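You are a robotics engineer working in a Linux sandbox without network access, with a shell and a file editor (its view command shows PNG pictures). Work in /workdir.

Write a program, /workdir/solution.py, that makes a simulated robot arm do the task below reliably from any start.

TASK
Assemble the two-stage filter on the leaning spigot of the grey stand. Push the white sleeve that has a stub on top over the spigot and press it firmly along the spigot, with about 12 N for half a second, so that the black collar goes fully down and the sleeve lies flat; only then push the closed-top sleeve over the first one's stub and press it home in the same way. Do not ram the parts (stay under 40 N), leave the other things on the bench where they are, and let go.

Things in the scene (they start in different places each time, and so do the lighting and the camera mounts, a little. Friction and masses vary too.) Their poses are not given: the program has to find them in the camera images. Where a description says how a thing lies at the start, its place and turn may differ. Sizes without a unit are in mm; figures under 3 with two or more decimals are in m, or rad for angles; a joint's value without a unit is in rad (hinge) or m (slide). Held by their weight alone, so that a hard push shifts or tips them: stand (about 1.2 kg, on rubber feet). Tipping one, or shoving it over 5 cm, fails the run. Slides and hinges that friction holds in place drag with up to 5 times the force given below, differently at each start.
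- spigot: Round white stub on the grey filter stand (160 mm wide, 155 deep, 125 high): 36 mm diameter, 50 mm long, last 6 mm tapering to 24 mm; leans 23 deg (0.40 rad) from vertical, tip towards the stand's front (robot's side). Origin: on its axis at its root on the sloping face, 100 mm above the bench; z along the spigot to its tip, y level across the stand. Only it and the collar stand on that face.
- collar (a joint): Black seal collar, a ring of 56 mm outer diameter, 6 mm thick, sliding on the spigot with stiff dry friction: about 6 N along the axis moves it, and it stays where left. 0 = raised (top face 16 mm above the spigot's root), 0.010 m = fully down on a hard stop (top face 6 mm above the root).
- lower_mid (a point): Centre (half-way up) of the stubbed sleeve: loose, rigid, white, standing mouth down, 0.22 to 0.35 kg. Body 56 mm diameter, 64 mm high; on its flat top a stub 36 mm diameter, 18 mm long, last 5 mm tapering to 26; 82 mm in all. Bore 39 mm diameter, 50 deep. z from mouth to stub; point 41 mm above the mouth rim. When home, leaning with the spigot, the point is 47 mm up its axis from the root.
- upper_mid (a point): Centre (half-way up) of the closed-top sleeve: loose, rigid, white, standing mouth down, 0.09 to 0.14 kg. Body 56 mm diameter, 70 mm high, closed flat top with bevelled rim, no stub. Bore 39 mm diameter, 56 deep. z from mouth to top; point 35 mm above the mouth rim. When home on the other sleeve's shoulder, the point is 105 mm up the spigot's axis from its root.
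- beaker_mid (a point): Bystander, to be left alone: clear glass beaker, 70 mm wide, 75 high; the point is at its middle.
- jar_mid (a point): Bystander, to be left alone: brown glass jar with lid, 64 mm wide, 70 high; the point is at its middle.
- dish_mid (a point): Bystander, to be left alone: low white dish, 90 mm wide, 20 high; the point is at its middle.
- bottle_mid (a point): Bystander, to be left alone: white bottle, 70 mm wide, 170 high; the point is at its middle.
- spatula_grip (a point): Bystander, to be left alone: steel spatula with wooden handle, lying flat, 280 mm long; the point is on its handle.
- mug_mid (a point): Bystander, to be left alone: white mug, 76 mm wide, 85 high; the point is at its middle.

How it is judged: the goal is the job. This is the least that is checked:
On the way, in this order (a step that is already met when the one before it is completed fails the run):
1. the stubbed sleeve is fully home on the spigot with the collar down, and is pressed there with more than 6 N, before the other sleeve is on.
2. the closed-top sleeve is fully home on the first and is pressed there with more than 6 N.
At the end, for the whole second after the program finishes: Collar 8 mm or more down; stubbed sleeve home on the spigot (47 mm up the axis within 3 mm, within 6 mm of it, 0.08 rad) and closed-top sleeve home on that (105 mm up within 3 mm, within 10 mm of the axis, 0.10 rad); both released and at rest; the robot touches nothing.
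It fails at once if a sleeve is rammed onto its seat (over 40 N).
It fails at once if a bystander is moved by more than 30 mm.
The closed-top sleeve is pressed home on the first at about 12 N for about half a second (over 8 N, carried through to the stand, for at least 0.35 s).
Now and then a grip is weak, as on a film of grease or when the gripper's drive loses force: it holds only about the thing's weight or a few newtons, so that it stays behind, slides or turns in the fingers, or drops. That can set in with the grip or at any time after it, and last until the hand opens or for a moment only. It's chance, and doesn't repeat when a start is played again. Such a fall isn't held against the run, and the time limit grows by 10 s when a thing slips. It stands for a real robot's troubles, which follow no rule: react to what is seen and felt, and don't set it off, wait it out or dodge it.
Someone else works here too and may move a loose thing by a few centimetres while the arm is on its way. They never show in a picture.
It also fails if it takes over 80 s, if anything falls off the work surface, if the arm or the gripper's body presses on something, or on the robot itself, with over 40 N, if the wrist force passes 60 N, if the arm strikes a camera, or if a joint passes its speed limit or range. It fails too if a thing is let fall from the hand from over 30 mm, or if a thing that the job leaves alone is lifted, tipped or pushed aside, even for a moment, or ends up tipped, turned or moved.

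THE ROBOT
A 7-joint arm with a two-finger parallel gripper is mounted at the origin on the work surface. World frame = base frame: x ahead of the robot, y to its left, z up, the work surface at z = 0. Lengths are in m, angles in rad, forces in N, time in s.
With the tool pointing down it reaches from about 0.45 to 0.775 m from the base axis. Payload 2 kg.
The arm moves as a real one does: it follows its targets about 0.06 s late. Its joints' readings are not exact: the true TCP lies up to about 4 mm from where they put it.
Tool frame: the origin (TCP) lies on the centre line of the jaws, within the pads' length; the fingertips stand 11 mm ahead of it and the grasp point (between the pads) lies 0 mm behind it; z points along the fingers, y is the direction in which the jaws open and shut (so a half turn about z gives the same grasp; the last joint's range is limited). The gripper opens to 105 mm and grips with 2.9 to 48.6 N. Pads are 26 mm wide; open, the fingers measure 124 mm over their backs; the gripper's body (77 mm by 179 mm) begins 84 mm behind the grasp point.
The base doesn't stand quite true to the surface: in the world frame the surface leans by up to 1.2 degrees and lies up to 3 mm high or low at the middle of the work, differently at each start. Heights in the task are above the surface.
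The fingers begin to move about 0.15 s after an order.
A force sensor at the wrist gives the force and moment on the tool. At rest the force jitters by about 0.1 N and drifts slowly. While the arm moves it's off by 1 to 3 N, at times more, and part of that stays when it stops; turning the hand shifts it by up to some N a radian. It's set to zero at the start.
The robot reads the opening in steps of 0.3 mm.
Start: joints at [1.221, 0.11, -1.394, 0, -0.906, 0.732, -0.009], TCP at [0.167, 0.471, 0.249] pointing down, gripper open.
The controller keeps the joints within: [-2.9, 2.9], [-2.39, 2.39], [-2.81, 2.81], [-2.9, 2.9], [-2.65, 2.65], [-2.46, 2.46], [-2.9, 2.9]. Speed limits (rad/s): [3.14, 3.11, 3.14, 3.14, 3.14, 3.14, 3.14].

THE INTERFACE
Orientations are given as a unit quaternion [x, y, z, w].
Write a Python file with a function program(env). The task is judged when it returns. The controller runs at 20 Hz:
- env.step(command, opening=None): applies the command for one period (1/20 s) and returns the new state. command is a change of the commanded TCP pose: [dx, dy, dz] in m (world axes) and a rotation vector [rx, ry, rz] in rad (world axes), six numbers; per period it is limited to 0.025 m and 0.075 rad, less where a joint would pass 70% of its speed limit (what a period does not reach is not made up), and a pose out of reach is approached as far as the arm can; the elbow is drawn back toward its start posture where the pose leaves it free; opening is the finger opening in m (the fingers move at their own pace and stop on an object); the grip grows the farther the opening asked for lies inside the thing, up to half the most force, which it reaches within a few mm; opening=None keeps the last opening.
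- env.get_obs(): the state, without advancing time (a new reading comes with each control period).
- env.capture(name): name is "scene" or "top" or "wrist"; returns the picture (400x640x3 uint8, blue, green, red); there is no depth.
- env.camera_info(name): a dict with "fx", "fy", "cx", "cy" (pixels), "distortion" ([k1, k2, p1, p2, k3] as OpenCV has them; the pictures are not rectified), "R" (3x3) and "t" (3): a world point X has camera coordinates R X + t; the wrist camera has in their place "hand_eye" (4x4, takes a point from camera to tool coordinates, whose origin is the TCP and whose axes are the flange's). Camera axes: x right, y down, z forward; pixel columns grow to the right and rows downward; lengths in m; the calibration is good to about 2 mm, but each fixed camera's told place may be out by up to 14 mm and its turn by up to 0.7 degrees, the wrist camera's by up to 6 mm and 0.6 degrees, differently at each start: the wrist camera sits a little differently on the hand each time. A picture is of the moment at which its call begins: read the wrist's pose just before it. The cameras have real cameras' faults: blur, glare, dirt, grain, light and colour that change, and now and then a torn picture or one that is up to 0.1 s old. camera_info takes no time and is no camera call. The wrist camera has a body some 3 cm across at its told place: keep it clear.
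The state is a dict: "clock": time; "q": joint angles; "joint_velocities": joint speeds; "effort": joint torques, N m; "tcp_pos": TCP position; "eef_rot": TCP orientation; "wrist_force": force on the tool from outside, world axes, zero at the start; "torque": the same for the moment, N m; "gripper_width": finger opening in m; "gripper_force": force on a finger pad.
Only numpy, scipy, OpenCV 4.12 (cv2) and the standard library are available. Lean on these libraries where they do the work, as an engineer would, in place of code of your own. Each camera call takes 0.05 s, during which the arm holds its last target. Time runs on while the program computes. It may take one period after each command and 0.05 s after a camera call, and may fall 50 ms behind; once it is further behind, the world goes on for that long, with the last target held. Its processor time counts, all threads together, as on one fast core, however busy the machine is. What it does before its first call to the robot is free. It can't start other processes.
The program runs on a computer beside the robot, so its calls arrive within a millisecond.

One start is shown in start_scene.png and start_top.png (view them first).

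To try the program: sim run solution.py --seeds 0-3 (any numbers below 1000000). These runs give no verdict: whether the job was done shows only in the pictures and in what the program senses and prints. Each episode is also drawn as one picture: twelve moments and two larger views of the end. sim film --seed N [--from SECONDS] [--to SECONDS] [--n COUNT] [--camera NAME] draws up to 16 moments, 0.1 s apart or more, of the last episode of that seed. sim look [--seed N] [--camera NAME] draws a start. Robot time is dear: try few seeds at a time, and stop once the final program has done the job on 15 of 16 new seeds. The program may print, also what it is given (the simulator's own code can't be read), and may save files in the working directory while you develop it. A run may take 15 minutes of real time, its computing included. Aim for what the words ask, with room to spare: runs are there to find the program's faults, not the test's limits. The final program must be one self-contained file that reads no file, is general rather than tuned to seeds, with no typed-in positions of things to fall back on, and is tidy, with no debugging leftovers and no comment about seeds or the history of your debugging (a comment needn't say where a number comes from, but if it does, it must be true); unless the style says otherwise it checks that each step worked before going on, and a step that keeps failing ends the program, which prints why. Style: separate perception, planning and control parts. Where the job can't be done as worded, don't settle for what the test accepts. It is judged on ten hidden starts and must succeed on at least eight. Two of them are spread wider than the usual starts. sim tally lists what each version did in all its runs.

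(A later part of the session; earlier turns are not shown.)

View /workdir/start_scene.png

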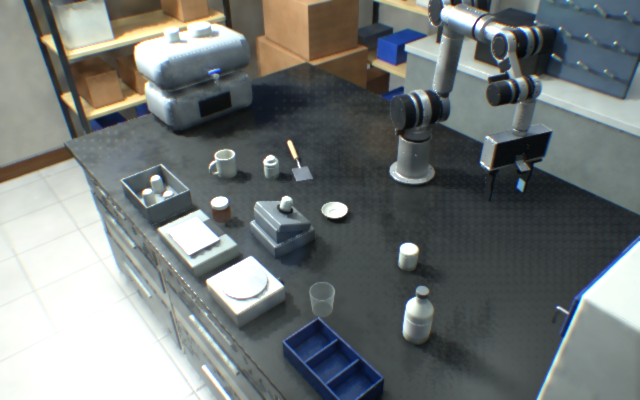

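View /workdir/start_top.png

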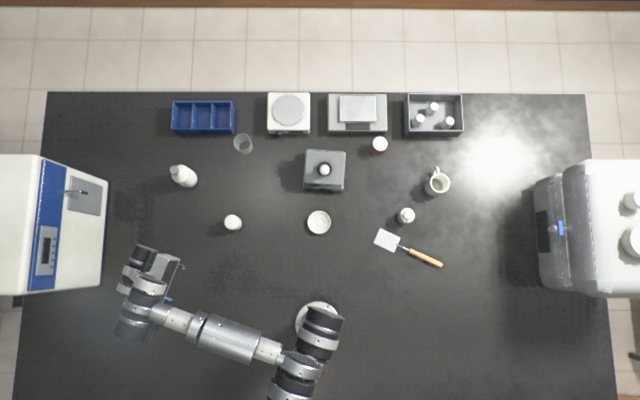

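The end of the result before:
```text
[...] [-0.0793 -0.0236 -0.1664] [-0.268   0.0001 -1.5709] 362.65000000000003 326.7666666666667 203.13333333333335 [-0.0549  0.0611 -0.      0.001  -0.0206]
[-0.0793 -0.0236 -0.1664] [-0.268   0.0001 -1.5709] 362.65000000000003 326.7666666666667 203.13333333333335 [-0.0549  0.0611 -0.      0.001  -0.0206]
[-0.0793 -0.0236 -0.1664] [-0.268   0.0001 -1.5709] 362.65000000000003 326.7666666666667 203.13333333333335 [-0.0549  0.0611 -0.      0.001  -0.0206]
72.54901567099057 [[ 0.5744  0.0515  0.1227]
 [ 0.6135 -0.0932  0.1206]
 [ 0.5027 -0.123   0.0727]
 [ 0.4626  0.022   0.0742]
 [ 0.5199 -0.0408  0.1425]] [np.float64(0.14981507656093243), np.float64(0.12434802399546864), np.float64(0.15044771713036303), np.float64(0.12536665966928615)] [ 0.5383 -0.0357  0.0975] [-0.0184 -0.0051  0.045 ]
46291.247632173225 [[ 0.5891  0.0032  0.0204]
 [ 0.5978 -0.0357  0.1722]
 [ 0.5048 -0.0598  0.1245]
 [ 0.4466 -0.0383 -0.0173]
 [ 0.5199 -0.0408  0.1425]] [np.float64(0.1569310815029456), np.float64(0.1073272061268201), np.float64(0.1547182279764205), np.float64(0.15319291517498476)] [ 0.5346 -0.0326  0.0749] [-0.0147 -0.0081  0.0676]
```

```bash
cd /workdir; cat > dev/percep.py <<'E'
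from dataclasses import dataclass

import cv2
import numpy as np
from scipy.optimize import least_squares
from scipy.spatial.transform import Rotation

cv2.setNumThreads(1)

MM = 1e-3
UP = np.array([0.0, 0.0, 1.0])
LEAN = 0.40
ROOT_HEIGHT = 100 * MM
FACE_DEPTH, FACE_WIDTH = 125 * MM, 150 * MM


def pose(position=(0, 0, 0), rotation=np.eye(3)):
    out = np.eye(4)
    out[:3, :3], out[:3, 3] = rotation, position
    return out


def turn(rotvec):
    return cv2.Rodrigues(np.asarray(rotvec, float))[0]


def inverse(frame):
    return pose(-frame[:3, :3].T @ frame[:3, 3], frame[:3, :3].T)


def apply(frame, points):
    return points @ frame[:3, :3].T + frame[:3, 3]


def nudged(frame, delta):
    """The frame shifted by delta[:3] and turned about its origin by delta[3:], in parent axes."""
    return pose(frame[:3, 3] + delta[:3], turn(delta[3:]) @ frame[:3, :3])


def unit(vector):
    return vector / np.maximum(np.linalg.norm(vector, axis=-1, keepdims=True), 1e-12)


def stand_rotation(yaw):
    return turn(yaw * UP) @ turn([0, -LEAN, 0])


class Shape:
    """A thing made of coaxial convex solids of revolution, and the edges it shows to an eye.

    solids: profiles of (radius, height) in mm, from bottom to top.
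    creases: {(radius, height): polarity} for corners sharp enough to show within the outline.
    rim: (radius, height) of the circle by which the thing is first spotted from above.
    Polarity is +1 where the thing is known to be brighter inside the edge, -1 darker, 0 unknown.
    """

    def __init__(self, name, solids, rim, creases=None, polarity=None, face=None):
        self.name, self.face = name, face
        self.solids = [np.array(s, float) * MM for s in solids]
        self.rim = np.array(rim) * MM
        self.polarity = polarity or [0] * len(solids)
        self.radius = max(s[:, 0].max() for s in self.solids)
        self.height = max(s[:, 1].max() for s in self.solids)
        rings = []
        for solid, sign in zip(solids, self.polarity):
            closed = np.array([(0, solid[0][1]), *solid, (0, solid[-1][1])], float)
            faces = unit(np.diff(closed, axis=0)[:, ::-1] * [1, -1])
            for i, corner in enumerate(solid):
                count = int(1.6 * corner[0])
                angle = 2 * np.pi * np.arange(count) / count
                row = [*np.array(corner) * MM, *faces[i], *faces[i + 1],
                       corner in (creases or {}), sign, (creases or {}).get(corner, 0)]
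                rings.append(np.c_[np.cos(angle), np.sin(angle), np.tile(row, (count, 1))])
        self.rings = np.vstack(rings)

    def edges(self, eye):
        """Visible edge points, their tangents, their outward directions and their polarities."""
        c, s, r, z, r_a, z_a, r_b, z_b, sharp, sign, crease_sign = self.rings.T
        points = np.c_[r * c, r * s, z]
        sight = eye - points
        radial = sight[:, 0] * c + sight[:, 1] * s
        below, above = r_a * radial + z_a * sight[:, 2] > 0, r_b * radial + z_b * sight[:, 2] > 0
        outline = below != above
        keep = outline | (below & above & (sharp > 0)) | (above & (crease_sign != 0))
        parts = [np.c_[points, -s, c, 0 * c, (r_a + r_b) * c, (r_a + r_b) * s, z_a + z_b,
                       np.where(outline, sign, crease_sign)][keep]]
        bearing, distance = np.arctan2(eye[1], eye[0]), np.hypot(eye[0], eye[1])
        for solid, sign in zip(self.solids, self.polarity):
            for (r0, z0), (r1, z1) in zip(solid, solid[1:]):
                if r0 == r1 and distance > 1.05 * r0 and z1 - z0 > 8 * MM:
                    foreshortening = distance / np.linalg.norm(eye - z0 * UP)
                    count = int((z1 - z0) * foreshortening / (4 * MM))
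                    z = z0 + (z1 - z0) * (np.arange(count) + 0.5) / max(count, 1)
                    for angle in bearing + np.array([-1, 1]) * np.arccos(r0 / distance):
                        c, s = np.cos(angle), np.sin(angle)
                        rows = np.tile([r0 * c, r0 * s, 0, 0, 0, 1, c, s, 0, sign], (count, 1))
                        rows[:, 2] = z
                        parts.append(rows)
        if self.face is not None:
            parts.append(self.face)
        parts = np.vstack(parts)
        parts = parts[~self.hides(parts[:, :3], eye)]
        return parts[:, :3], parts[:, 3:6], parts[:, 6:9], parts[:, 9]

    def hides(self, points, eye):
        """Which points lie behind the thing's own body."""
        sight = eye - points
        rise = np.where(np.abs(sight[:, 2]) < 1e-9, 1e-9, sight[:, 2])
        nearest = -np.sum(points[:, :2] * sight[:, :2], 1) / (np.sum(sight[:, :2] ** 2, 1) + 1e-12)
        hidden = np.zeros(len(points), bool)
        for solid in self.solids:
            for (r0, z0), (r1, z1) in zip(solid, solid[1:]):
                ends = (np.array([[z0 + 0.2 * MM], [z1 - 0.2 * MM]]) - points[:, 2]) / rise
                enter, leave = np.maximum(ends.min(0), 0), np.minimum(ends.max(0), 1)
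                closest = points[:, :2] + np.clip(nearest, enter, leave)[:, None] * sight[:, :2]
                hidden |= (enter < leave) & (np.hypot(*closest.T) < min(r0, r1) - 0.4 * MM)
        return hidden


def face_edges():
    """The four edges of the stand's sloping face, in the spigot's frame."""
    half, rows = np.array([FACE_DEPTH, FACE_WIDTH, 0]) / 2, []
    for out, along in (np.eye(3)[[0, 1]], np.eye(3)[[1, 0]]):
        for side in (-1, 1):
            for step in np.linspace(-0.88, 0.88, 22):
                rows.append([*(side * out + step * along) * half - 0.7 * MM * UP, *along, *side * out, 0])
    return np.array(rows)


STUBBED = Shape("stubbed sleeve", [[(28, 1), (28, 64)], [(18, 64), (18, 77), (13, 82)]], rim=(28, 64),
                creases={(28, 64): 0, (18, 64): 0}, polarity=[1, 0])
CLOSED = Shape("closed-top sleeve", [[(28, 1), (28, 65), (23, 70)]], rim=(27, 66), polarity=[1])
STAND = Shape("stand", [[(28, 10), (28, 16)], [(18, 16), (18, 44), (12, 50)]], rim=(18, 33),
              creases={(18, 16): 1}, polarity=[-1, 1], face=face_edges())
BYSTANDERS = [
    Shape("jar", [[(32, 0), (32, 70)]], rim=(32, 70), creases={(32, 70): 0}),
    Shape("mug", [[(38, 0), (38, 85)]], rim=(38, 85), creases={(38, 85): 0}, polarity=[1]),
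    Shape("beaker", [[(31, 0), (35, 75)]], rim=(35, 75), creases={(35, 75): 0}, polarity=[1]),
    Shape("dish", [[(30, 0), (45, 20)]], rim=(45, 20), creases={(45, 20): 0}, polarity=[1]),
    Shape("bottle", [[(35, 0), (35, 115), (16, 145)], [(17, 150), (17, 170)]], rim=(17, 170), polarity=[1, 0]),
]


class Camera:
    """Lens and mount of one camera; the wrist camera's mount is refined during the run."""

    def __init__(self, info, size=(640, 400)):
        self.matrix = np.array([[info["fx"], 0, info["cx"]], [0, info["fy"], info["cy"]], [0, 0, 1]])
        self.maps = cv2.initUndistortRectifyMap(self.matrix, np.asarray(info["distortion"], float), None,
                                                self.matrix, size, cv2.CV_32FC1)
        self.on_hand = "hand_eye" in info
        self.mount = np.array(info["hand_eye"]) if self.on_hand else inverse(pose(info["t"], info["R"]))
        self.told_mount = self.mount.copy()

    def pixels(self, points):
        depth = np.maximum(points[..., 2:], 1e-3)
        return points[..., :2] / depth * self.matrix.diagonal()[:2] + self.matrix[:2, 2]

    def free_area(self, opening):
        """Mask of the part of the picture that the hand does not cover."""
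        mask = np.zeros(self.maps[0].shape, np.uint8)
        mask[4:-4, 4:-4] = 1
        if self.on_hand:
            jaw = opening / 2 / MM
            boxes = [((-14, 14), (side * (jaw - 1), side * (jaw + 11)), (-84, 12)) for side in (-1, 1)]
            boxes += [((-54, 0), (-13, 21), (-97, -92)), ((-14, 14), (-95, 95), (-90, -76))]
            for box in boxes:
                corners = np.stack(np.meshgrid(*box), -1).reshape(-1, 3) * MM
                outline = cv2.convexHull(self.pixels(apply(inverse(self.mount), corners)).astype(np.int32))
                cv2.fillConvexPoly(mask, outline, 0)
        return mask > 0


class View:
    """One undistorted picture, its brightness gradient and the place it was taken from."""

    def __init__(self, camera, picture, tool=np.eye(4), opening=0.0):
        self.camera, self.tool = camera, tool
        grey = cv2.remap(picture.astype(np.float32).mean(2), *camera.maps, cv2.INTER_LINEAR,
                         borderMode=cv2.BORDER_REPLICATE)
        self.grey = cv2.GaussianBlur(grey, (0, 0), 0.8)
        self.free = camera.free_area(opening)
        self.gradient = np.dstack([cv2.Scharr(self.grey, cv2.CV_32F, *d, scale=1 / 32) for d in ((1, 0), (0, 1))])
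        strength = np.linalg.norm(self.gradient, axis=2)
        self.noise = 1.0 + 2.0 * float(np.median(strength[::3, ::3]))
        self.direction = self.gradient * (self.free / np.hypot(strength, self.noise))[..., None]

    @property
    def frame(self):
        return self.tool @ self.camera.mount

    def project(self, points):
        return self.camera.pixels(apply(inverse(self.frame), points))

    def lookup(self, image, pixels):
        return cv2.remap(image, pixels.astype(np.float32), None, cv2.INTER_LINEAR)

    def sees(self, pixels):
        u, v = np.clip(np.rint(pixels), 0, np.array(self.free.shape[::-1]) - 1).astype(int).T
        return self.free[v.T, u.T]

    def outline(self, shape, place):
        """The shape's edge points in its own frame, with their pixels, normals and polarities."""
        points, tangents, outward, polarity = shape.edges(apply(inverse(place), self.frame[:3, 3]))
        pixels, ahead, outside = self.project(apply(place, points + np.array([0 * points, tangents, outward]) * MM))
        normals = unit(ahead - pixels)[:, ::-1] * [1, -1]
        normals *= np.where(np.sum(normals * (outside - pixels), 1) < 0, -1, 1)[:, None]
        return points, pixels, normals, polarity

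    def support(self, shape, place, shifts=np.zeros((1, 3))):
        """How well the picture's edges agree with the shape (0 to 1) at each shift, and the share in sight."""
        points, _, normals, polarity = self.outline(shape, place)
        pixels = self.project(apply(place, points) + shifts[:, None])
        direction = self.lookup(self.direction, pixels)
        across = -np.sum(direction * normals, 2)
        along = direction[..., 0] * normals[:, 1] - direction[..., 1] * normals[:, 0]
        agreement = np.where(across * polarity < 0, 0.3, 1.0) * across ** 2 - along ** 2
        seen = self.sees(pixels).mean(1)
        return agreement.mean(1) / np.maximum(seen, 0.6), seen

    def match(self, shape, place, reach):
        """For each edge point the best edge within reach pixels: point, pixel, normal, weight."""
        points, pixels, normals, polarity = self.outline(shape, place)
        steps = np.arange(-reach, reach + 0.1, 0.5)
        trail = pixels[:, None] + steps[:, None] * normals[:, None]
        gradient = self.lookup(self.gradient, trail)
        across = -np.sum(gradient * normals[:, None], 2)
        strength = np.abs(across) ** 3 / (np.sum(gradient ** 2, 2) + 1e-6)
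        strength *= np.where(across * polarity[:, None] < 0, 0.3, 1.0)
        left, middle, right = strength[:, :-2], strength[:, 1:-1], strength[:, 2:]
        merit = np.sqrt(middle) * np.exp(-0.5 * (steps[1:-1] / (0.7 * reach)) ** 2)
        merit *= (middle >= left) & (middle > right) & self.sees(trail[:, 1:-1])
        at = np.arange(len(points)), merit.argmax(1)
        offset = steps[1:-1][at[1]] + 0.25 * (left - right)[at] / np.minimum((left + right - 2 * middle)[at], -1e-6)
        good = (merit[at] > 0) & (middle[at] > 0.7 * self.noise) & self.sees(pixels)
        weight = middle[at] / np.hypot(middle[at], 2 * self.noise)
        return points[good], (pixels + offset[:, None] * normals)[good], normals[good], weight[good]


def fit(shape, place, views, spread, reaches=(5, 3, 2), calibrate=False):
    """Refine a pose so that the shape's edges fall on the pictures' edges.

    spread holds the standard deviations of the first guess: three shifts and three turns, in
    world axes. With calibrate, the wrist camera's mount is fitted as well.
    """
    camera, guess = views[0].camera, place
    sigma = np.r_[spread, MOUNT_SPREAD] if calibrate else np.array(spread, float)
    x = np.zeros(len(sigma))
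    for reach in reaches:
        matches = [view.match(shape, place, reach) for view in views]
        scale = 0.25 * reach

        def residuals(x):
            delta = x * sigma
            trial, rows = nudged(guess, delta[:6]), [x]
            for view, (points, pixels, normals, weight) in zip(views, matches):
                mount = nudged(camera.told_mount, delta[6:]) if calibrate else view.camera.mount
                seen_at = view.camera.pixels(apply(inverse(view.tool @ mount) @ trial, points))
                miss = np.sum((seen_at - pixels) * normals, 1) / scale
                rows.append(EDGE_WEIGHT * weight * np.sign(miss) * np.sqrt(np.log1p(miss ** 2)))
            return np.concatenate(rows)

        x = least_squares(residuals, x, method="lm", ftol=1e-3, xtol=1e-3, x_scale=1.0, max_nfev=12 * len(x)).x
        place = nudged(guess, (x * sigma)[:6])
        if calibrate:
            camera.mount = nudged(camera.told_mount, (x * sigma)[6:])
    return place


MOUNT_SPREAD = np.array([3.5 * MM] * 3 + [0.006] * 3)
EDGE_WEIGHT = 0.6
SEARCH_AREA = np.array([[0.22, -0.66], [0.84, 0.66]])
CELL = 2 * MM


def grid(reach, step):
    ticks = np.arange(-reach, reach + step / 2, step)
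    return np.stack(np.meshgrid(ticks, ticks, [0.0]), -1).reshape(-1, 3)


def circles(view, radius, height, count, area=SEARCH_AREA):
    """Centres of the level circles of that radius and height that stand out most in the view."""
    to_camera = inverse(view.frame)[:3]
    plane = np.array([[CELL, 0, area[0, 0]], [0, CELL, area[0, 1]], [0, 0, height], [0, 0, 1]])
    size = tuple(int(n) for n in (area[1] - area[0]) / CELL)
    homography = view.camera.matrix @ to_camera @ plane
    flags = cv2.INTER_LINEAR | cv2.WARP_INVERSE_MAP
    grey = cv2.warpPerspective(view.grey, homography, size, flags=flags, borderMode=cv2.BORDER_REPLICATE)
    free = cv2.warpPerspective(view.free.astype(np.uint8), homography, size, flags=flags)
    gx, gy = (cv2.Scharr(grey, cv2.CV_32F, *d, scale=1 / 32) for d in ((1, 0), (0, 1)))
    norm = free / (gx ** 2 + gy ** 2 + (2 * view.noise) ** 2)
    half = int(radius / CELL) + 3
    y, x = np.mgrid[-half:half + 1, -half:half + 1].astype(np.float32)
    ring = np.exp(-0.5 * (np.hypot(x, y) - radius / CELL) ** 2)
    ring /= ring.sum() * (x ** 2 + y ** 2 + 1e-6)
    score = (cv2.filter2D((gx ** 2 - gy ** 2) * norm, -1, (x ** 2 - y ** 2) * ring)
             + cv2.filter2D(2 * gx * gy * norm, -1, 2 * x * y * ring))
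    rows, columns = np.nonzero((score == cv2.dilate(score, np.ones((9, 9), np.uint8))) & (score > 0.15))
    best = np.argsort(-score[rows, columns])[:count]
    return area[0] + CELL * np.c_[columns[best], rows[best]]


@dataclass
class Sighting:
    shape: Shape
    place: np.ndarray
    score: float


def best_shift(shape, place, view, shifts):
    scores, seen = view.support(shape, place, shifts)
    best = scores.argmax()
    return pose(place[:3, 3] + shifts[best], place[:3, :3]), scores[best], seen[best]


def confirm(shape, place, views, slack=10 * MM):
    """Score a pose in all views that see it, letting each view be a little out."""
    found = [best_shift(shape, place, view, grid(slack, 1.25 * MM)) for view in views]
    places, scores, seen = (np.array(column) for column in zip(*found))
    weight = np.clip(seen - 0.4, 1e-6, None)
    position = np.average(places[:, :3, 3], 0, weight)
    return Sighting(shape, pose(position, place[:3, :3]), float(scores @ weight / max(weight.sum(), 0.5)))


def distinct(points, gap):
    kept = []
    for point in points:
        if all(np.linalg.norm(point - other) > gap for other in kept):
            kept.append(point)
    return kept


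def find_upright(shape, views, count=4, area=SEARCH_AREA):
    spots = [spot for view in views for spot in circles(view, *shape.rim, count, area)]
    found = [confirm(shape, pose([*spot, 0]), views) for spot in distinct(spots, 8 * MM)]
    return sorted(found, key=lambda s: -s.score)


def find_stand(views):
    found = []
    collar = 16 * MM
    for view in views:
        for spot in circles(view, 27 * MM, ROOT_HEIGHT + collar * np.cos(LEAN), 6):
            trials = []
            for yaw in np.arange(-1.0, 1.01, 0.1):
                rotation = stand_rotation(yaw)
                root = [*(spot - collar * rotation[:2, 2]), ROOT_HEIGHT]
                trials.append(best_shift(STAND, pose(root, rotation), view, grid(3 * MM, 1.5 * MM)))
            found.append(max(trials, key=lambda t: t[1]))
    found = sorted(found, key=lambda t: -t[1])[:4]
    return max((confirm(STAND, place, views) for place, _, _ in found), key=lambda s: s.score, default=None)
E
cat > dev/t1.py <<'E'
import sys,pickle,glob,time; sys.path.insert(0,'dev')
from percep import *
np.set_printoptions(precision=4,suppress=True,linewidth=170)
def mk(cam,s):
    o=s[2];return View(cam,s[3],pose(o['tcp_pos'],Rotation.from_quat(o['eef_rot']).as_matrix()),o['gripper_width'])
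def draw(v,items,z=2):
    im=cv2.cvtColor(np.clip(v.grey*np.where(v.free,1,.6),0,255).astype(np.uint8),cv2.COLOR_GRAY2BGR);im=cv2.resize(im,None,fx=z,fy=z,interpolation=cv2.INTER_CUBIC)
    for sh,pl in items:
        _,px,n,pol=v.outline(sh,pl)
        for p,q in zip(px,pol): cv2.circle(im,tuple(np.rint((p+.5)*z-.5).astype(int)),1,{1:(0,0,255),0:(0,255,0),-1:(255,0,0)}[int(q)],-1)
    return im
if __name__=='__main__':
  out=[];out2=[]
  for f in sorted(glob.glob('data/p2_*')):
    D=pickle.load(open(f,'rb'));cam=Camera(D['info']['wrist'])
    t=time.process_time();V=[mk(cam,s) for s in D['shots'][3:8]];t1=time.process_time()
    st=find_stand(V[:2]);t2=time.process_time();items=[(STAND,st.place)]
    print('stand',st.place[:3,3],st.score,np.arctan2(*-st.place[1::-1,2]))
    for sh in [STUBBED,CLOSED]+BYSTANDERS:
        r=find_upright(sh,V[:2]);print('  ',sh.name,[(tuple(s.place[:2,3].round(3).tolist()),round(s.score,2)) for s in r[:4]]);items.append((sh,r[0].place))
    t3=time.process_time()
    out.append(np.hstack([draw(v,items,1.5) for v in V[:2]]))
    P=fit(STAND,st.place,V[2:],[.008]*3+[.012,.012,.1],(10,7,5,3,2,2),True);t4=time.process_time()
    print('  fit',P[:3,3],np.arccos(P[2,2]),np.arctan2(*-P[1::-1,2]),'roll',P[2,1],'mount',(cam.mount-cam.told_mount)[:3,3]*1e3,Rotation.from_matrix(cam.mount[:3,:3]@cam.told_mount[:3,:3].T).as_rotvec(),[v.support(STAND,P)[0].round(2) for v in V])
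    print('  t',t1-t,t2-t1,t3-t2,t4-t3)
    V=[mk(cam,s) for s in D['shots'][3:8]]
    out2.append(np.hstack([draw(v,[(STAND,P)],1) for v in V[2:]]))
  cv2.imwrite('a.png',np.vstack(out[:3]));cv2.imwrite('b.png',np.vstack(out2[:5]))
E
OMP_NUM_THREADS=1 OPENBLAS_NUM_THREADS=1 python3 dev/t1.py
```

View /workdir/a.png

View /workdir/b.png

```text
stand [ 0.6226 -0.0867  0.1   ] 0.838151683204542 -2.220446049250313e-16
   stubbed sleeve [((0.592, -0.395), 0.79), ((0.412, 0.259), 0.71), ((0.679, -0.279), 0.44), ((0.632, -0.075), 0.33)]
   closed-top sleeve [((0.413, 0.258), 0.99), ((0.592, -0.396), 0.88), ((0.679, -0.28), 0.42), ((0.639, -0.126), 0.2)]
   jar [((0.681, -0.284), 0.7), ((0.574, -0.548), 0.57), ((0.412, 0.257), 0.57), ((0.587, -0.385), 0.46)]
   mug [((0.575, -0.545), 0.78), ((0.597, 0.539), 0.7), ((0.375, 0.037), 0.49), ((0.375, 0.055), 0.31)]
   beaker [((0.579, -0.548), 0.54), ((0.599, 0.541), 0.52), ((0.38, 0.032), 0.4), ((0.574, 0.491), 0.37)]
   dish [((0.596, -0.588), 0.84), ((0.37, 0.024), 0.64), ((0.622, 0.595), 0.52), ((0.608, -0.394), 0.31)]
   bottle [((0.592, 0.531), 0.74), ((0.405, 0.231), 0.29), ((0.6, -0.09), 0.27), ((0.599, -0.08), 0.25)]
  fit [ 0.6246 -0.0916  0.0984] 0.4251165126708558 0.029944812760173856 roll -0.009557127543738409 mount [ 1.6866  0.8157 -4.0658] [ 0.007  -0.003  -0.0074] [array([0.65]), array([0.56]), array([0.83]), array([0.82]), array([0.88])]
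  t 0.12583958299999998 0.575256304 2.00035476 0.21684349899999988
stand [0.5791 0.0642 0.1   ] 0.8337978207314889 -0.30000000000000016
   stubbed sleeve [((0.392, 0.175), 0.71), ((0.386, -0.447), 0.64), ((0.686, -0.271), 0.43), ((0.596, 0.108), 0.31)]
   closed-top sleeve [((0.391, 0.172), 0.99), ((0.386, -0.445), 0.68), ((0.683, -0.267), 0.4), ((0.596, 0.107), 0.24)]
   jar [((0.67, 0.293), 0.7), ((0.584, 0.466), 0.61), ((0.685, -0.271), 0.59), ((0.519, -0.545), 0.57)]
   mug [((0.522, -0.542), 0.77), ((0.585, 0.47), 0.68), ((0.586, 0.469), 0.68), ((0.585, 0.079), 0.26)]
   beaker [((0.671, 0.294), 0.78), ((0.582, 0.463), 0.66), ((0.525, -0.551), 0.59), ((0.563, 0.432), 0.31)]
   dish [((0.536, -0.584), 0.7), ((0.605, 0.502), 0.54), ((0.58, 0.125), 0.19), ((0.349, 0.004), 0.14)]
   bottle [((0.582, 0.463), 0.69), ((0.555, 0.068), 0.27), ((0.396, 0.167), 0.25), ((0.39, -0.403), 0.19)]
  fit [0.5821 0.0657 0.1028] 0.4197388607102948 -0.28290083802845395 roll -0.003944716595930777 mount [-3.8823  0.5816  2.277 ] [-0.0019  0.0029  0.0003] [array([0.76]), array([0.78]), array([0.8]), array([0.85]), array([0.83])]
  t 0.09772470700000024 0.5593659639999995 1.9524425630000009 0.2114742939999994
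stand [0.6188 0.1442 0.1   ] 0.8810742567249099 -0.1000000000000002
   stubbed sleeve [((0.444, 0.256), 0.85), ((0.52, -0.253), 0.74), ((0.627, 0.152), 0.33), ((0.64, 0.192), 0.29)]
   closed-top sleeve [((0.445, 0.257), 0.98), ((0.518, -0.253), 0.93), ((0.643, 0.201), 0.19), ((0.678, 0.33), 0.12)]
   jar [((0.635, 0.489), 0.6), ((0.446, 0.256), 0.57), ((0.496, -0.491), 0.57), ((0.513, -0.255), 0.48)]
   mug [((0.492, -0.484), 0.93), ((0.632, 0.485), 0.76), ((0.391, 0.04), 0.54), ((0.394, 0.05), 0.31)]
   beaker [((0.639, 0.493), 0.61), ((0.496, -0.491), 0.59), ((0.398, 0.038), 0.49), ((0.519, -0.25), 0.38)]
   dish [((0.388, 0.027), 0.72), ((0.502, -0.519), 0.59), ((0.655, 0.518), 0.55), ((0.629, 0.235), 0.26)]
   bottle [((0.433, 0.24), 0.32), ((0.44, 0.23), 0.29), ((0.594, 0.145), 0.26), ((0.592, 0.13), 0.24)]
  fit [0.6147 0.1469 0.0996] 0.40598198736930324 -0.10230394631177159 roll 0.013835955581231475 mount [ 3.1793 -0.393  -2.2533] [ 0.0004  0.0044 -0.0009] [array([0.56]), array([0.92]), array([0.59]), array([0.92]), array([0.64])]
  t 0.10413712500000027 0.5667195380000001 1.9600580039999995 0.19178447200000015
stand [0.6318 0.0051 0.1   ] 0.8270565775628254 -0.30000000000000016
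   stubbed sleeve [((0.629, -0.168), 0.77), ((0.59, 0.23), 0.71), ((0.675, -0.286), 0.46), ((0.547, 0.455), 0.32)]
   closed-top sleeve [((0.589, 0.229), 0.97), ((0.629, -0.169), 0.88), ((0.675, -0.286), 0.44), ((0.655, 0.038), 0.21)]
   jar [((0.674, -0.287), 0.66), ((0.572, 0.51), 0.57), ((0.505, -0.511), 0.55), ((0.585, 0.227), 0.47)]
   mug [((0.503, -0.512), 0.76), ((0.564, 0.499), 0.67), ((0.373, 0.037), 0.46), ((0.635, 0.015), 0.31)]
   beaker [((0.569, 0.503), 0.54), ((0.51, -0.514), 0.54), ((0.376, 0.035), 0.45), ((0.58, 0.232), 0.41)]
   dish [((0.516, -0.552), 0.85), ((0.366, 0.026), 0.63), ((0.649, 0.058), 0.2), ((0.66, 0.039), 0.17)]
   bottle [((0.562, 0.492), 0.68), ((0.56, 0.213), 0.22), ((0.611, 0.017), 0.2), ((0.609, -0.006), 0.18)]
  fit [0.6319 0.0031 0.1028] 0.4116298759225852 -0.3029912491858346 roll -0.021549346028961573 mount [-0.0035 -0.7295 -7.8213] [0.001  0.0018 0.0008] [array([0.74]), array([0.84]), array([0.87]), array([0.81]), array([0.71])]
  t 0.0926201200000012 0.5552397179999993 1.950898220000001 0.20988610999999935
stand [ 0.6039 -0.0425  0.1   ] 0.7351455839362102 -0.1000000000000002
   stubbed sleeve [((0.466, 0.345), 0.78), ((0.377, -0.258), 0.68), ((0.667, -0.277), 0.46), ((0.538, -0.475), 0.28)]
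   closed-top sleeve [((0.466, 0.346), 0.94), ((0.375, -0.257), 0.92), ((0.667, -0.276), 0.45), ((0.538, -0.475), 0.36)]
   jar [((0.662, -0.276), 0.63), ((0.544, -0.486), 0.49), ((0.377, -0.259), 0.48), ((0.467, 0.35), 0.41)]
   mug [((0.546, -0.484), 0.74), ((0.583, 0.536), 0.6), ((0.404, 0.017), 0.51), ((0.471, 0.329), 0.29)]
   beaker [((0.543, -0.488), 0.56), ((0.408, 0.015), 0.43), ((0.459, 0.336), 0.4), ((0.588, 0.536), 0.36)]
   dish [((0.401, 0.006), 0.95), ((0.401, 0.007), 0.95), ((0.563, -0.52), 0.78), ((0.48, 0.35), 0.39)]
   bottle [((0.574, 0.519), 0.67), ((0.459, 0.314), 0.26), ((0.388, -0.241), 0.21), ((0.584, -0.046), 0.18)]
  fit [ 0.6041 -0.0437  0.1009] 0.39925120243831347 -0.1220877865157847 roll -0.016250959504520168 mount [-0.2648 -0.2745 -3.0916] [-0.0004 -0.0008 -0.0014] [array([0.58]), array([0.48]), array([0.7]), array([0.76]), array([0.69])]
  t 0.09665733399999965 0.5614715320000006 1.955444139999999 0.1920502010000007
stand [0.5129 0.0289 0.1   ] 0.7527674022600314 -0.20000000000000015
   stubbed sleeve [((0.407, -0.259), 0.7), ((0.509, 0.069), 0.33), ((0.56, 0.455), 0.32), ((0.691, -0.308), 0.32)]
   closed-top sleeve [((0.407, -0.259), 0.76), ((0.551, -0.534), 0.32), ((0.509, 0.068), 0.23), ((0.693, -0.309), 0.23)]
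   jar [((0.665, 0.348), 0.78), ((0.586, 0.501), 0.58), ((0.556, -0.543), 0.55), ((0.406, -0.262), 0.45)]
   mug [((0.584, 0.509), 0.74), ((0.551, -0.543), 0.62), ((0.5, 0.04), 0.31), ((0.336, -0.223), 0.26)]
   beaker [((0.665, 0.347), 0.76), ((0.553, -0.544), 0.54), ((0.587, 0.504), 0.53), ((0.559, 0.458), 0.32)]
   dish [((0.604, 0.552), 0.58), ((0.567, -0.585), 0.52), ((0.335, -0.017), 0.21), ((0.501, 0.018), 0.2)]
   bottle [((0.576, 0.493), 0.73), ((0.492, 0.032), 0.33), ((0.404, -0.248), 0.27), ((0.491, 0.018), 0.25)]
  fit [0.5144 0.0281 0.1046] 0.4132073919303552 -0.15762726616842834 roll 0.006061591680401836 mount [ 0.1981 -0.395  -1.0134] [ 0.0051 -0.0051  0.0028] [array([0.59]), array([0.74]), array([0.88]), array([0.68]), array([0.87])]
  t 0.08498501999999952 0.5672295129999991 2.0410541700000007 0.20425915899999936
```

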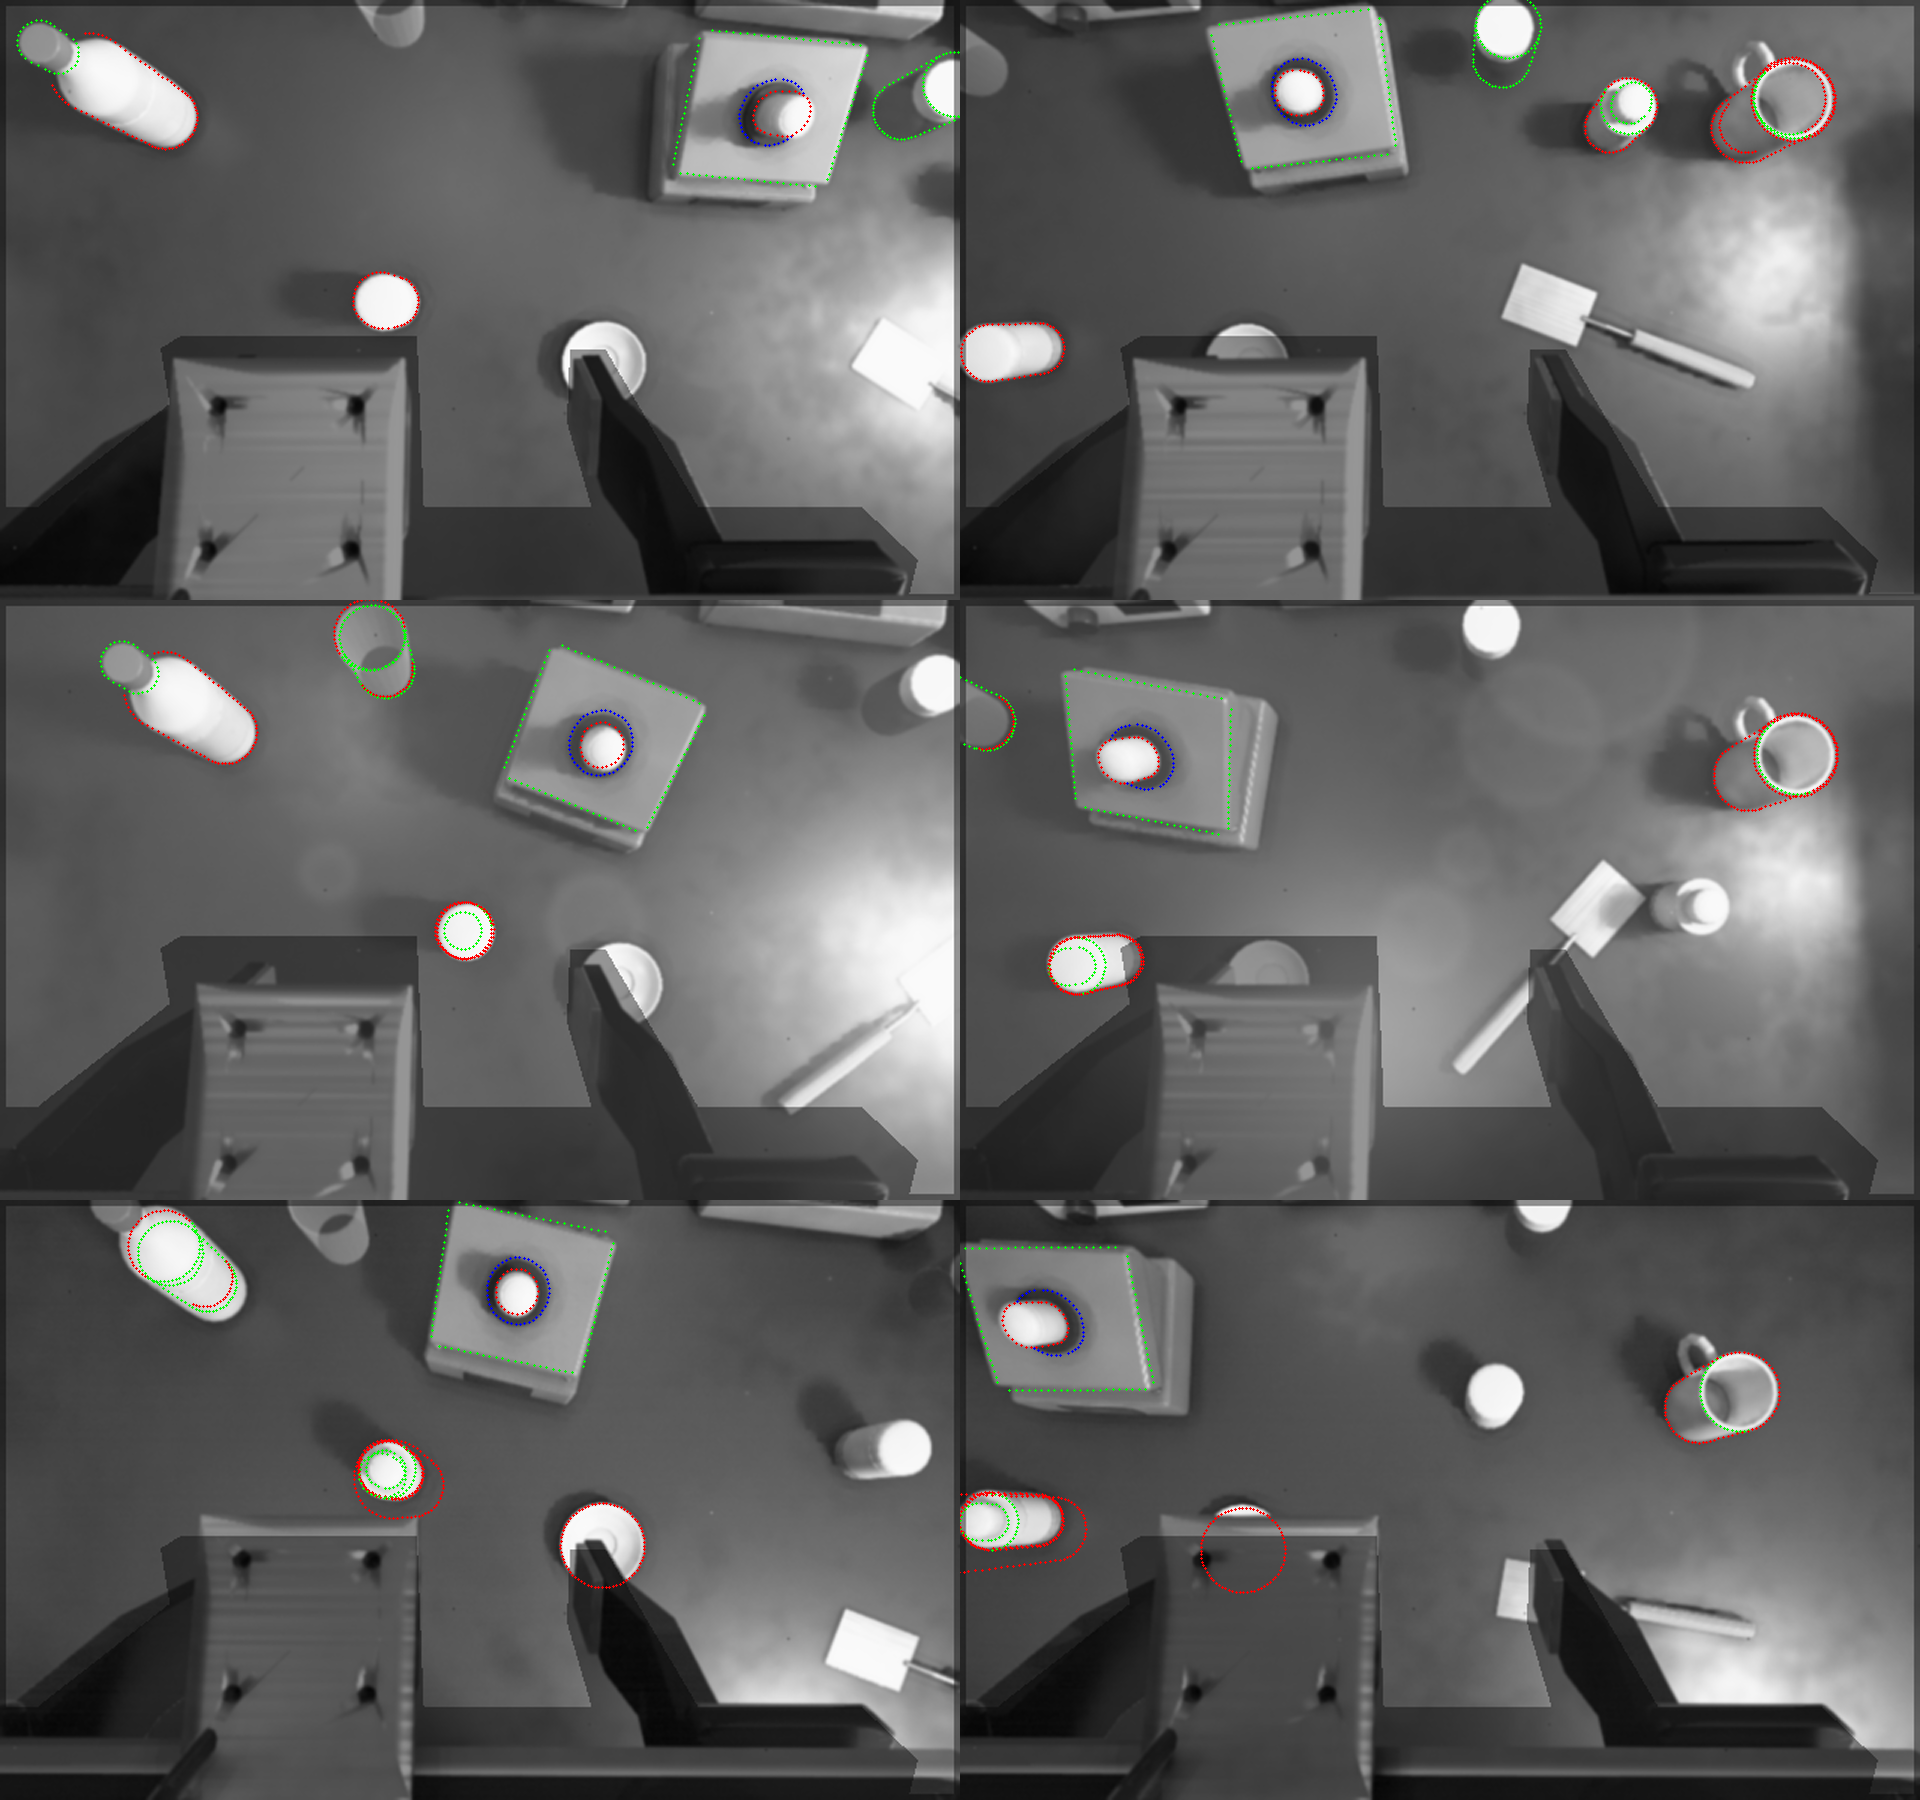

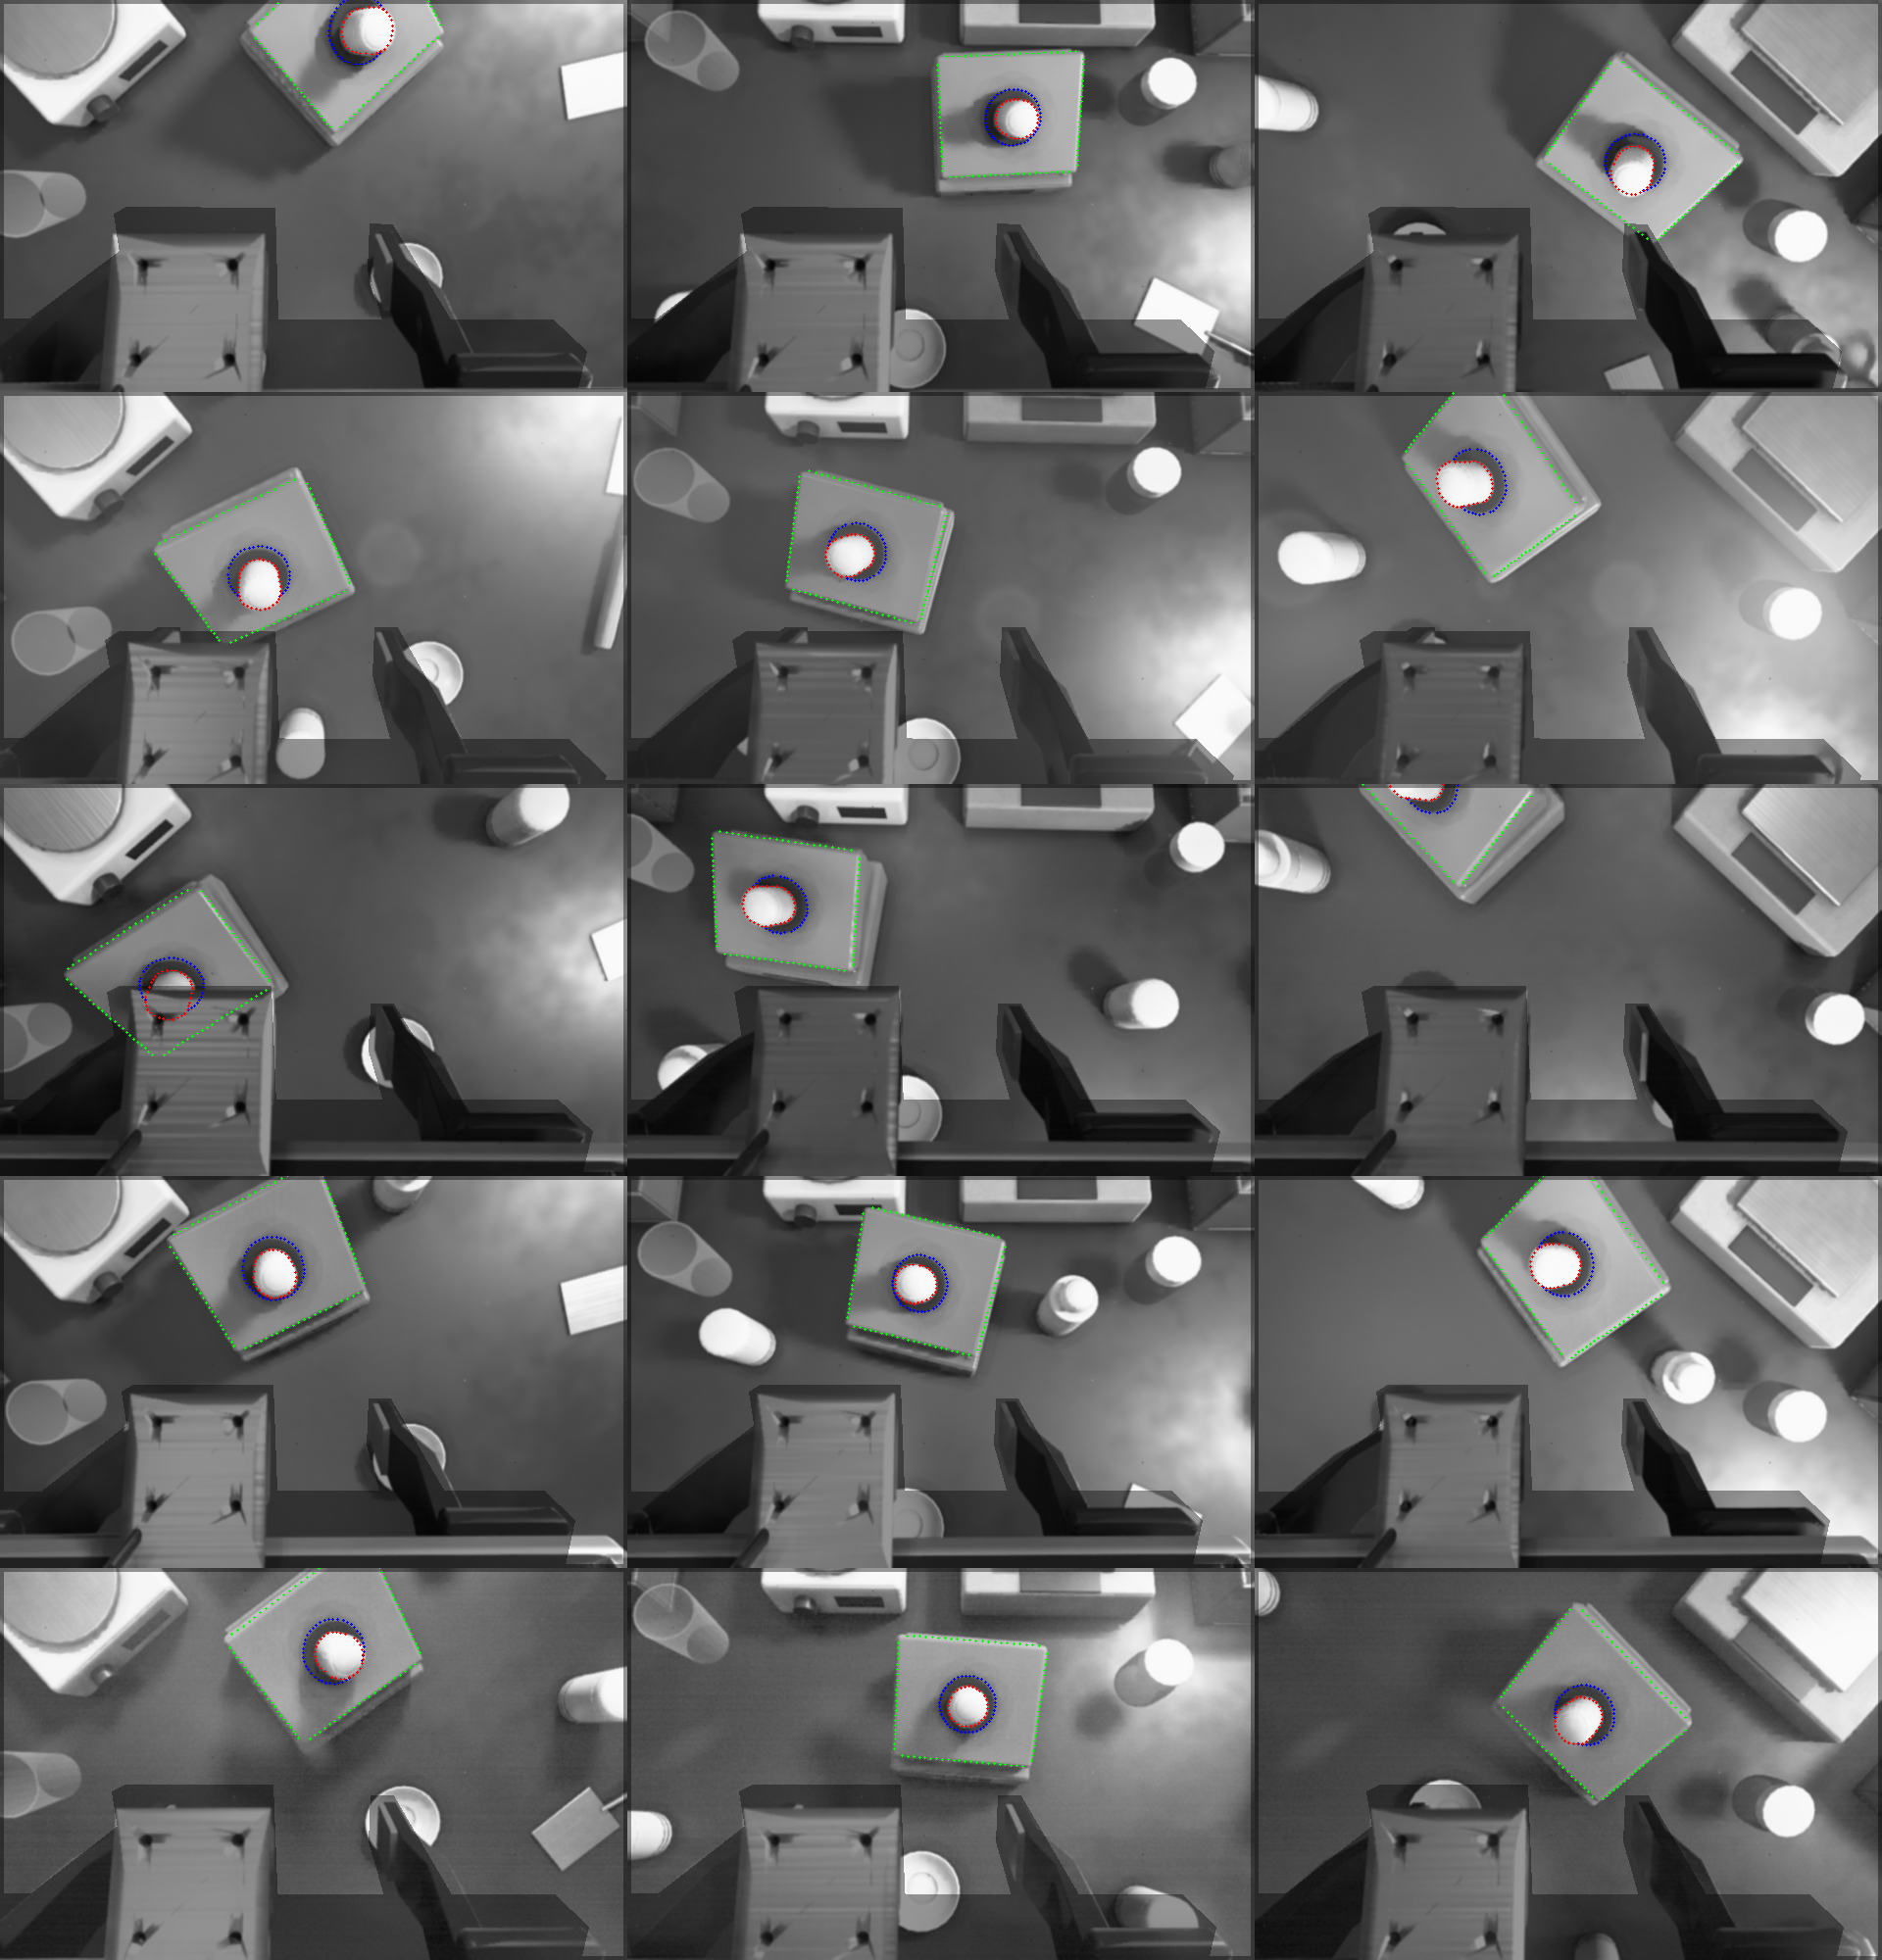

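```bash
cd /workdir; cat > dev/t2.py <<'E'
from t1 import *
import percep
def stub(view,place):
    pts,px,n,pol=view.outline(STUBBED,place)
    k=(np.hypot(pts[:,0],pts[:,1])<.02)&view.sees(px)
    if k.sum()<15: return None
    tr=px[k][:,None]+np.array([-1,0,1])[:,None]*n[k][:,None]
    g=view.lookup(view.gradient,tr);a=np.sum(g*n[k][:,None],2);b=np.sum(g*g,2)
    s=((2*a*a-b)/(b+(2*view.noise)**2)).max(1)
    G=grid(.019,.002);G=G[np.hypot(*G.T[:2])<.019]+[0,0,.07]
    p=view.project(apply(place,G));kk=view.sees(p);vals=view.lookup(view.grey,p[None])[0][kk]
    return round(float(s.mean()),2),round(float(vals.std()/vals.mean()),3)
for f in sorted(glob.glob('data/p2_*')):
    D=pickle.load(open(f,'rb'));cam=Camera(D['info']['wrist'])
    V=[mk(cam,s) for s in D['shots'][3:8]]
    st=find_stand(V[:2])
    P=fit(STAND,st.place,V[2:],[.008]*3+[.012,.012,.1],(10,7,5,3,2,2),True)
    # edge offsets
    out=[]
    for v in V[2:]:
        pts,px,n,w=v.match(STAND,P,3);m=np.sum((px-v.project(apply(P,pts)))*n,1)*apply(inverse(v.frame)@P,pts)[:,2]/362*1e3
        r=np.hypot(pts[:,0],pts[:,1])
        out.append([np.median(m[k]) if k.sum()>3 else np.nan for k in (pts[:,0]>.062,pts[:,0]<-.062,pts[:,1]>.074,pts[:,1]<-.074,abs(r-.028)<.001,(r<.019)&(pts[:,2]<.017),(r<.019)&(pts[:,2]>.017))])
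    print(np.nanmean(out,0).round(2))
    V=[mk(cam,s) for s in D['shots'][3:8]]
    for s in find_upright(CLOSED,V[:2])[:2]:
        row=[]
        for v in V:
            if v.support(CLOSED,s.place)[1]<.6: continue
            a=best_shift(CLOSED,s.place,v,grid(.008,.001));b=best_shift(STUBBED,s.place,v,grid(.008,.001))
            row.append((round(float(a[1]),2),round(float(b[1]),2),stub(v,b[0])))
        print('   ',s.place[:2,3],row)
E
OMP_NUM_THREADS=1 OPENBLAS_NUM_THREADS=1 python3 dev/t2.py
```

```text
[-0.52 -0.1  -0.17  0.05  0.42  1.07  0.75]
    [0.4095 0.2541] [(0.99, 0.66, (0.3, 0.007)), (0.99, 0.72, (0.17, 0.017))]
    [ 0.5945 -0.4005] [(0.88, 0.77, (0.71, 0.175))]
[-0.08 -0.75  0.07  0.3  -0.94  0.13 -0.1 ]
    [0.3949 0.1751] [(0.99, 0.69, (0.21, 0.009)), (1.0, 0.76, (0.38, 0.017)), (0.97, 0.71, (0.35, 0.009))]
    [ 0.39   -0.4433] [(0.68, 0.64, (0.65, 0.155))]
[ 0.09 -0.16 -0.06  0.06 -0.9   0.24  0.21]
    [0.4385 0.2568] [(0.99, 0.82, (0.8, 0.082)), (0.98, 0.88, (0.78, 0.085)), (0.96, 0.88, (0.7, 0.169))]
    [ 0.5131 -0.254 ] [(0.89, 0.76, (0.53, 0.006)), (0.97, 0.73, (0.35, 0.007)), (0.78, 0.67, (0.36, 0.017)), (0.87, 0.73, (0.36, 0.008))]
[ 0.35 -0.08 -0.85  0.35 -0.41  0.14  0.28]
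    [0.588  0.2305] [(0.96, 0.71, (0.34, 0.01)), (0.99, 0.71, (0.33, 0.012)), (0.98, 0.72, (0.3, 0.015))]
    [ 0.6292 -0.1714] [(0.85, 0.8, (0.71, 0.18)), (0.93, 0.73, (0.53, 0.094)), (0.89, 0.77, (0.65, 0.156)), (0.87, 0.69, (0.38, 0.085))]
[ 1.45 -0.12 -0.29  0.06 -0.25  0.37  0.38]
    [0.466 0.348] [(0.94, 0.79, (0.53, 0.067))]
    [ 0.3755 -0.2586] [(0.87, 0.7, (0.32, 0.001)), (0.97, 0.65, (0.0, 0.002)), (0.9, 0.65, None)]
[-0.12 -0.41 -0.34  0.3  -1.2  -0.06  0.3 ]
    [ 0.4086 -0.262 ] [(0.53, 0.61, (0.59, 0.123)), (0.98, 0.79, (0.56, 0.125)), (0.85, 0.77, (0.52, 0.144)), (0.78, 0.74, (0.58, 0.157))]
    [ 0.5527 -0.538 ] [(0.33, 0.31, (0.36, 0.164))]
```

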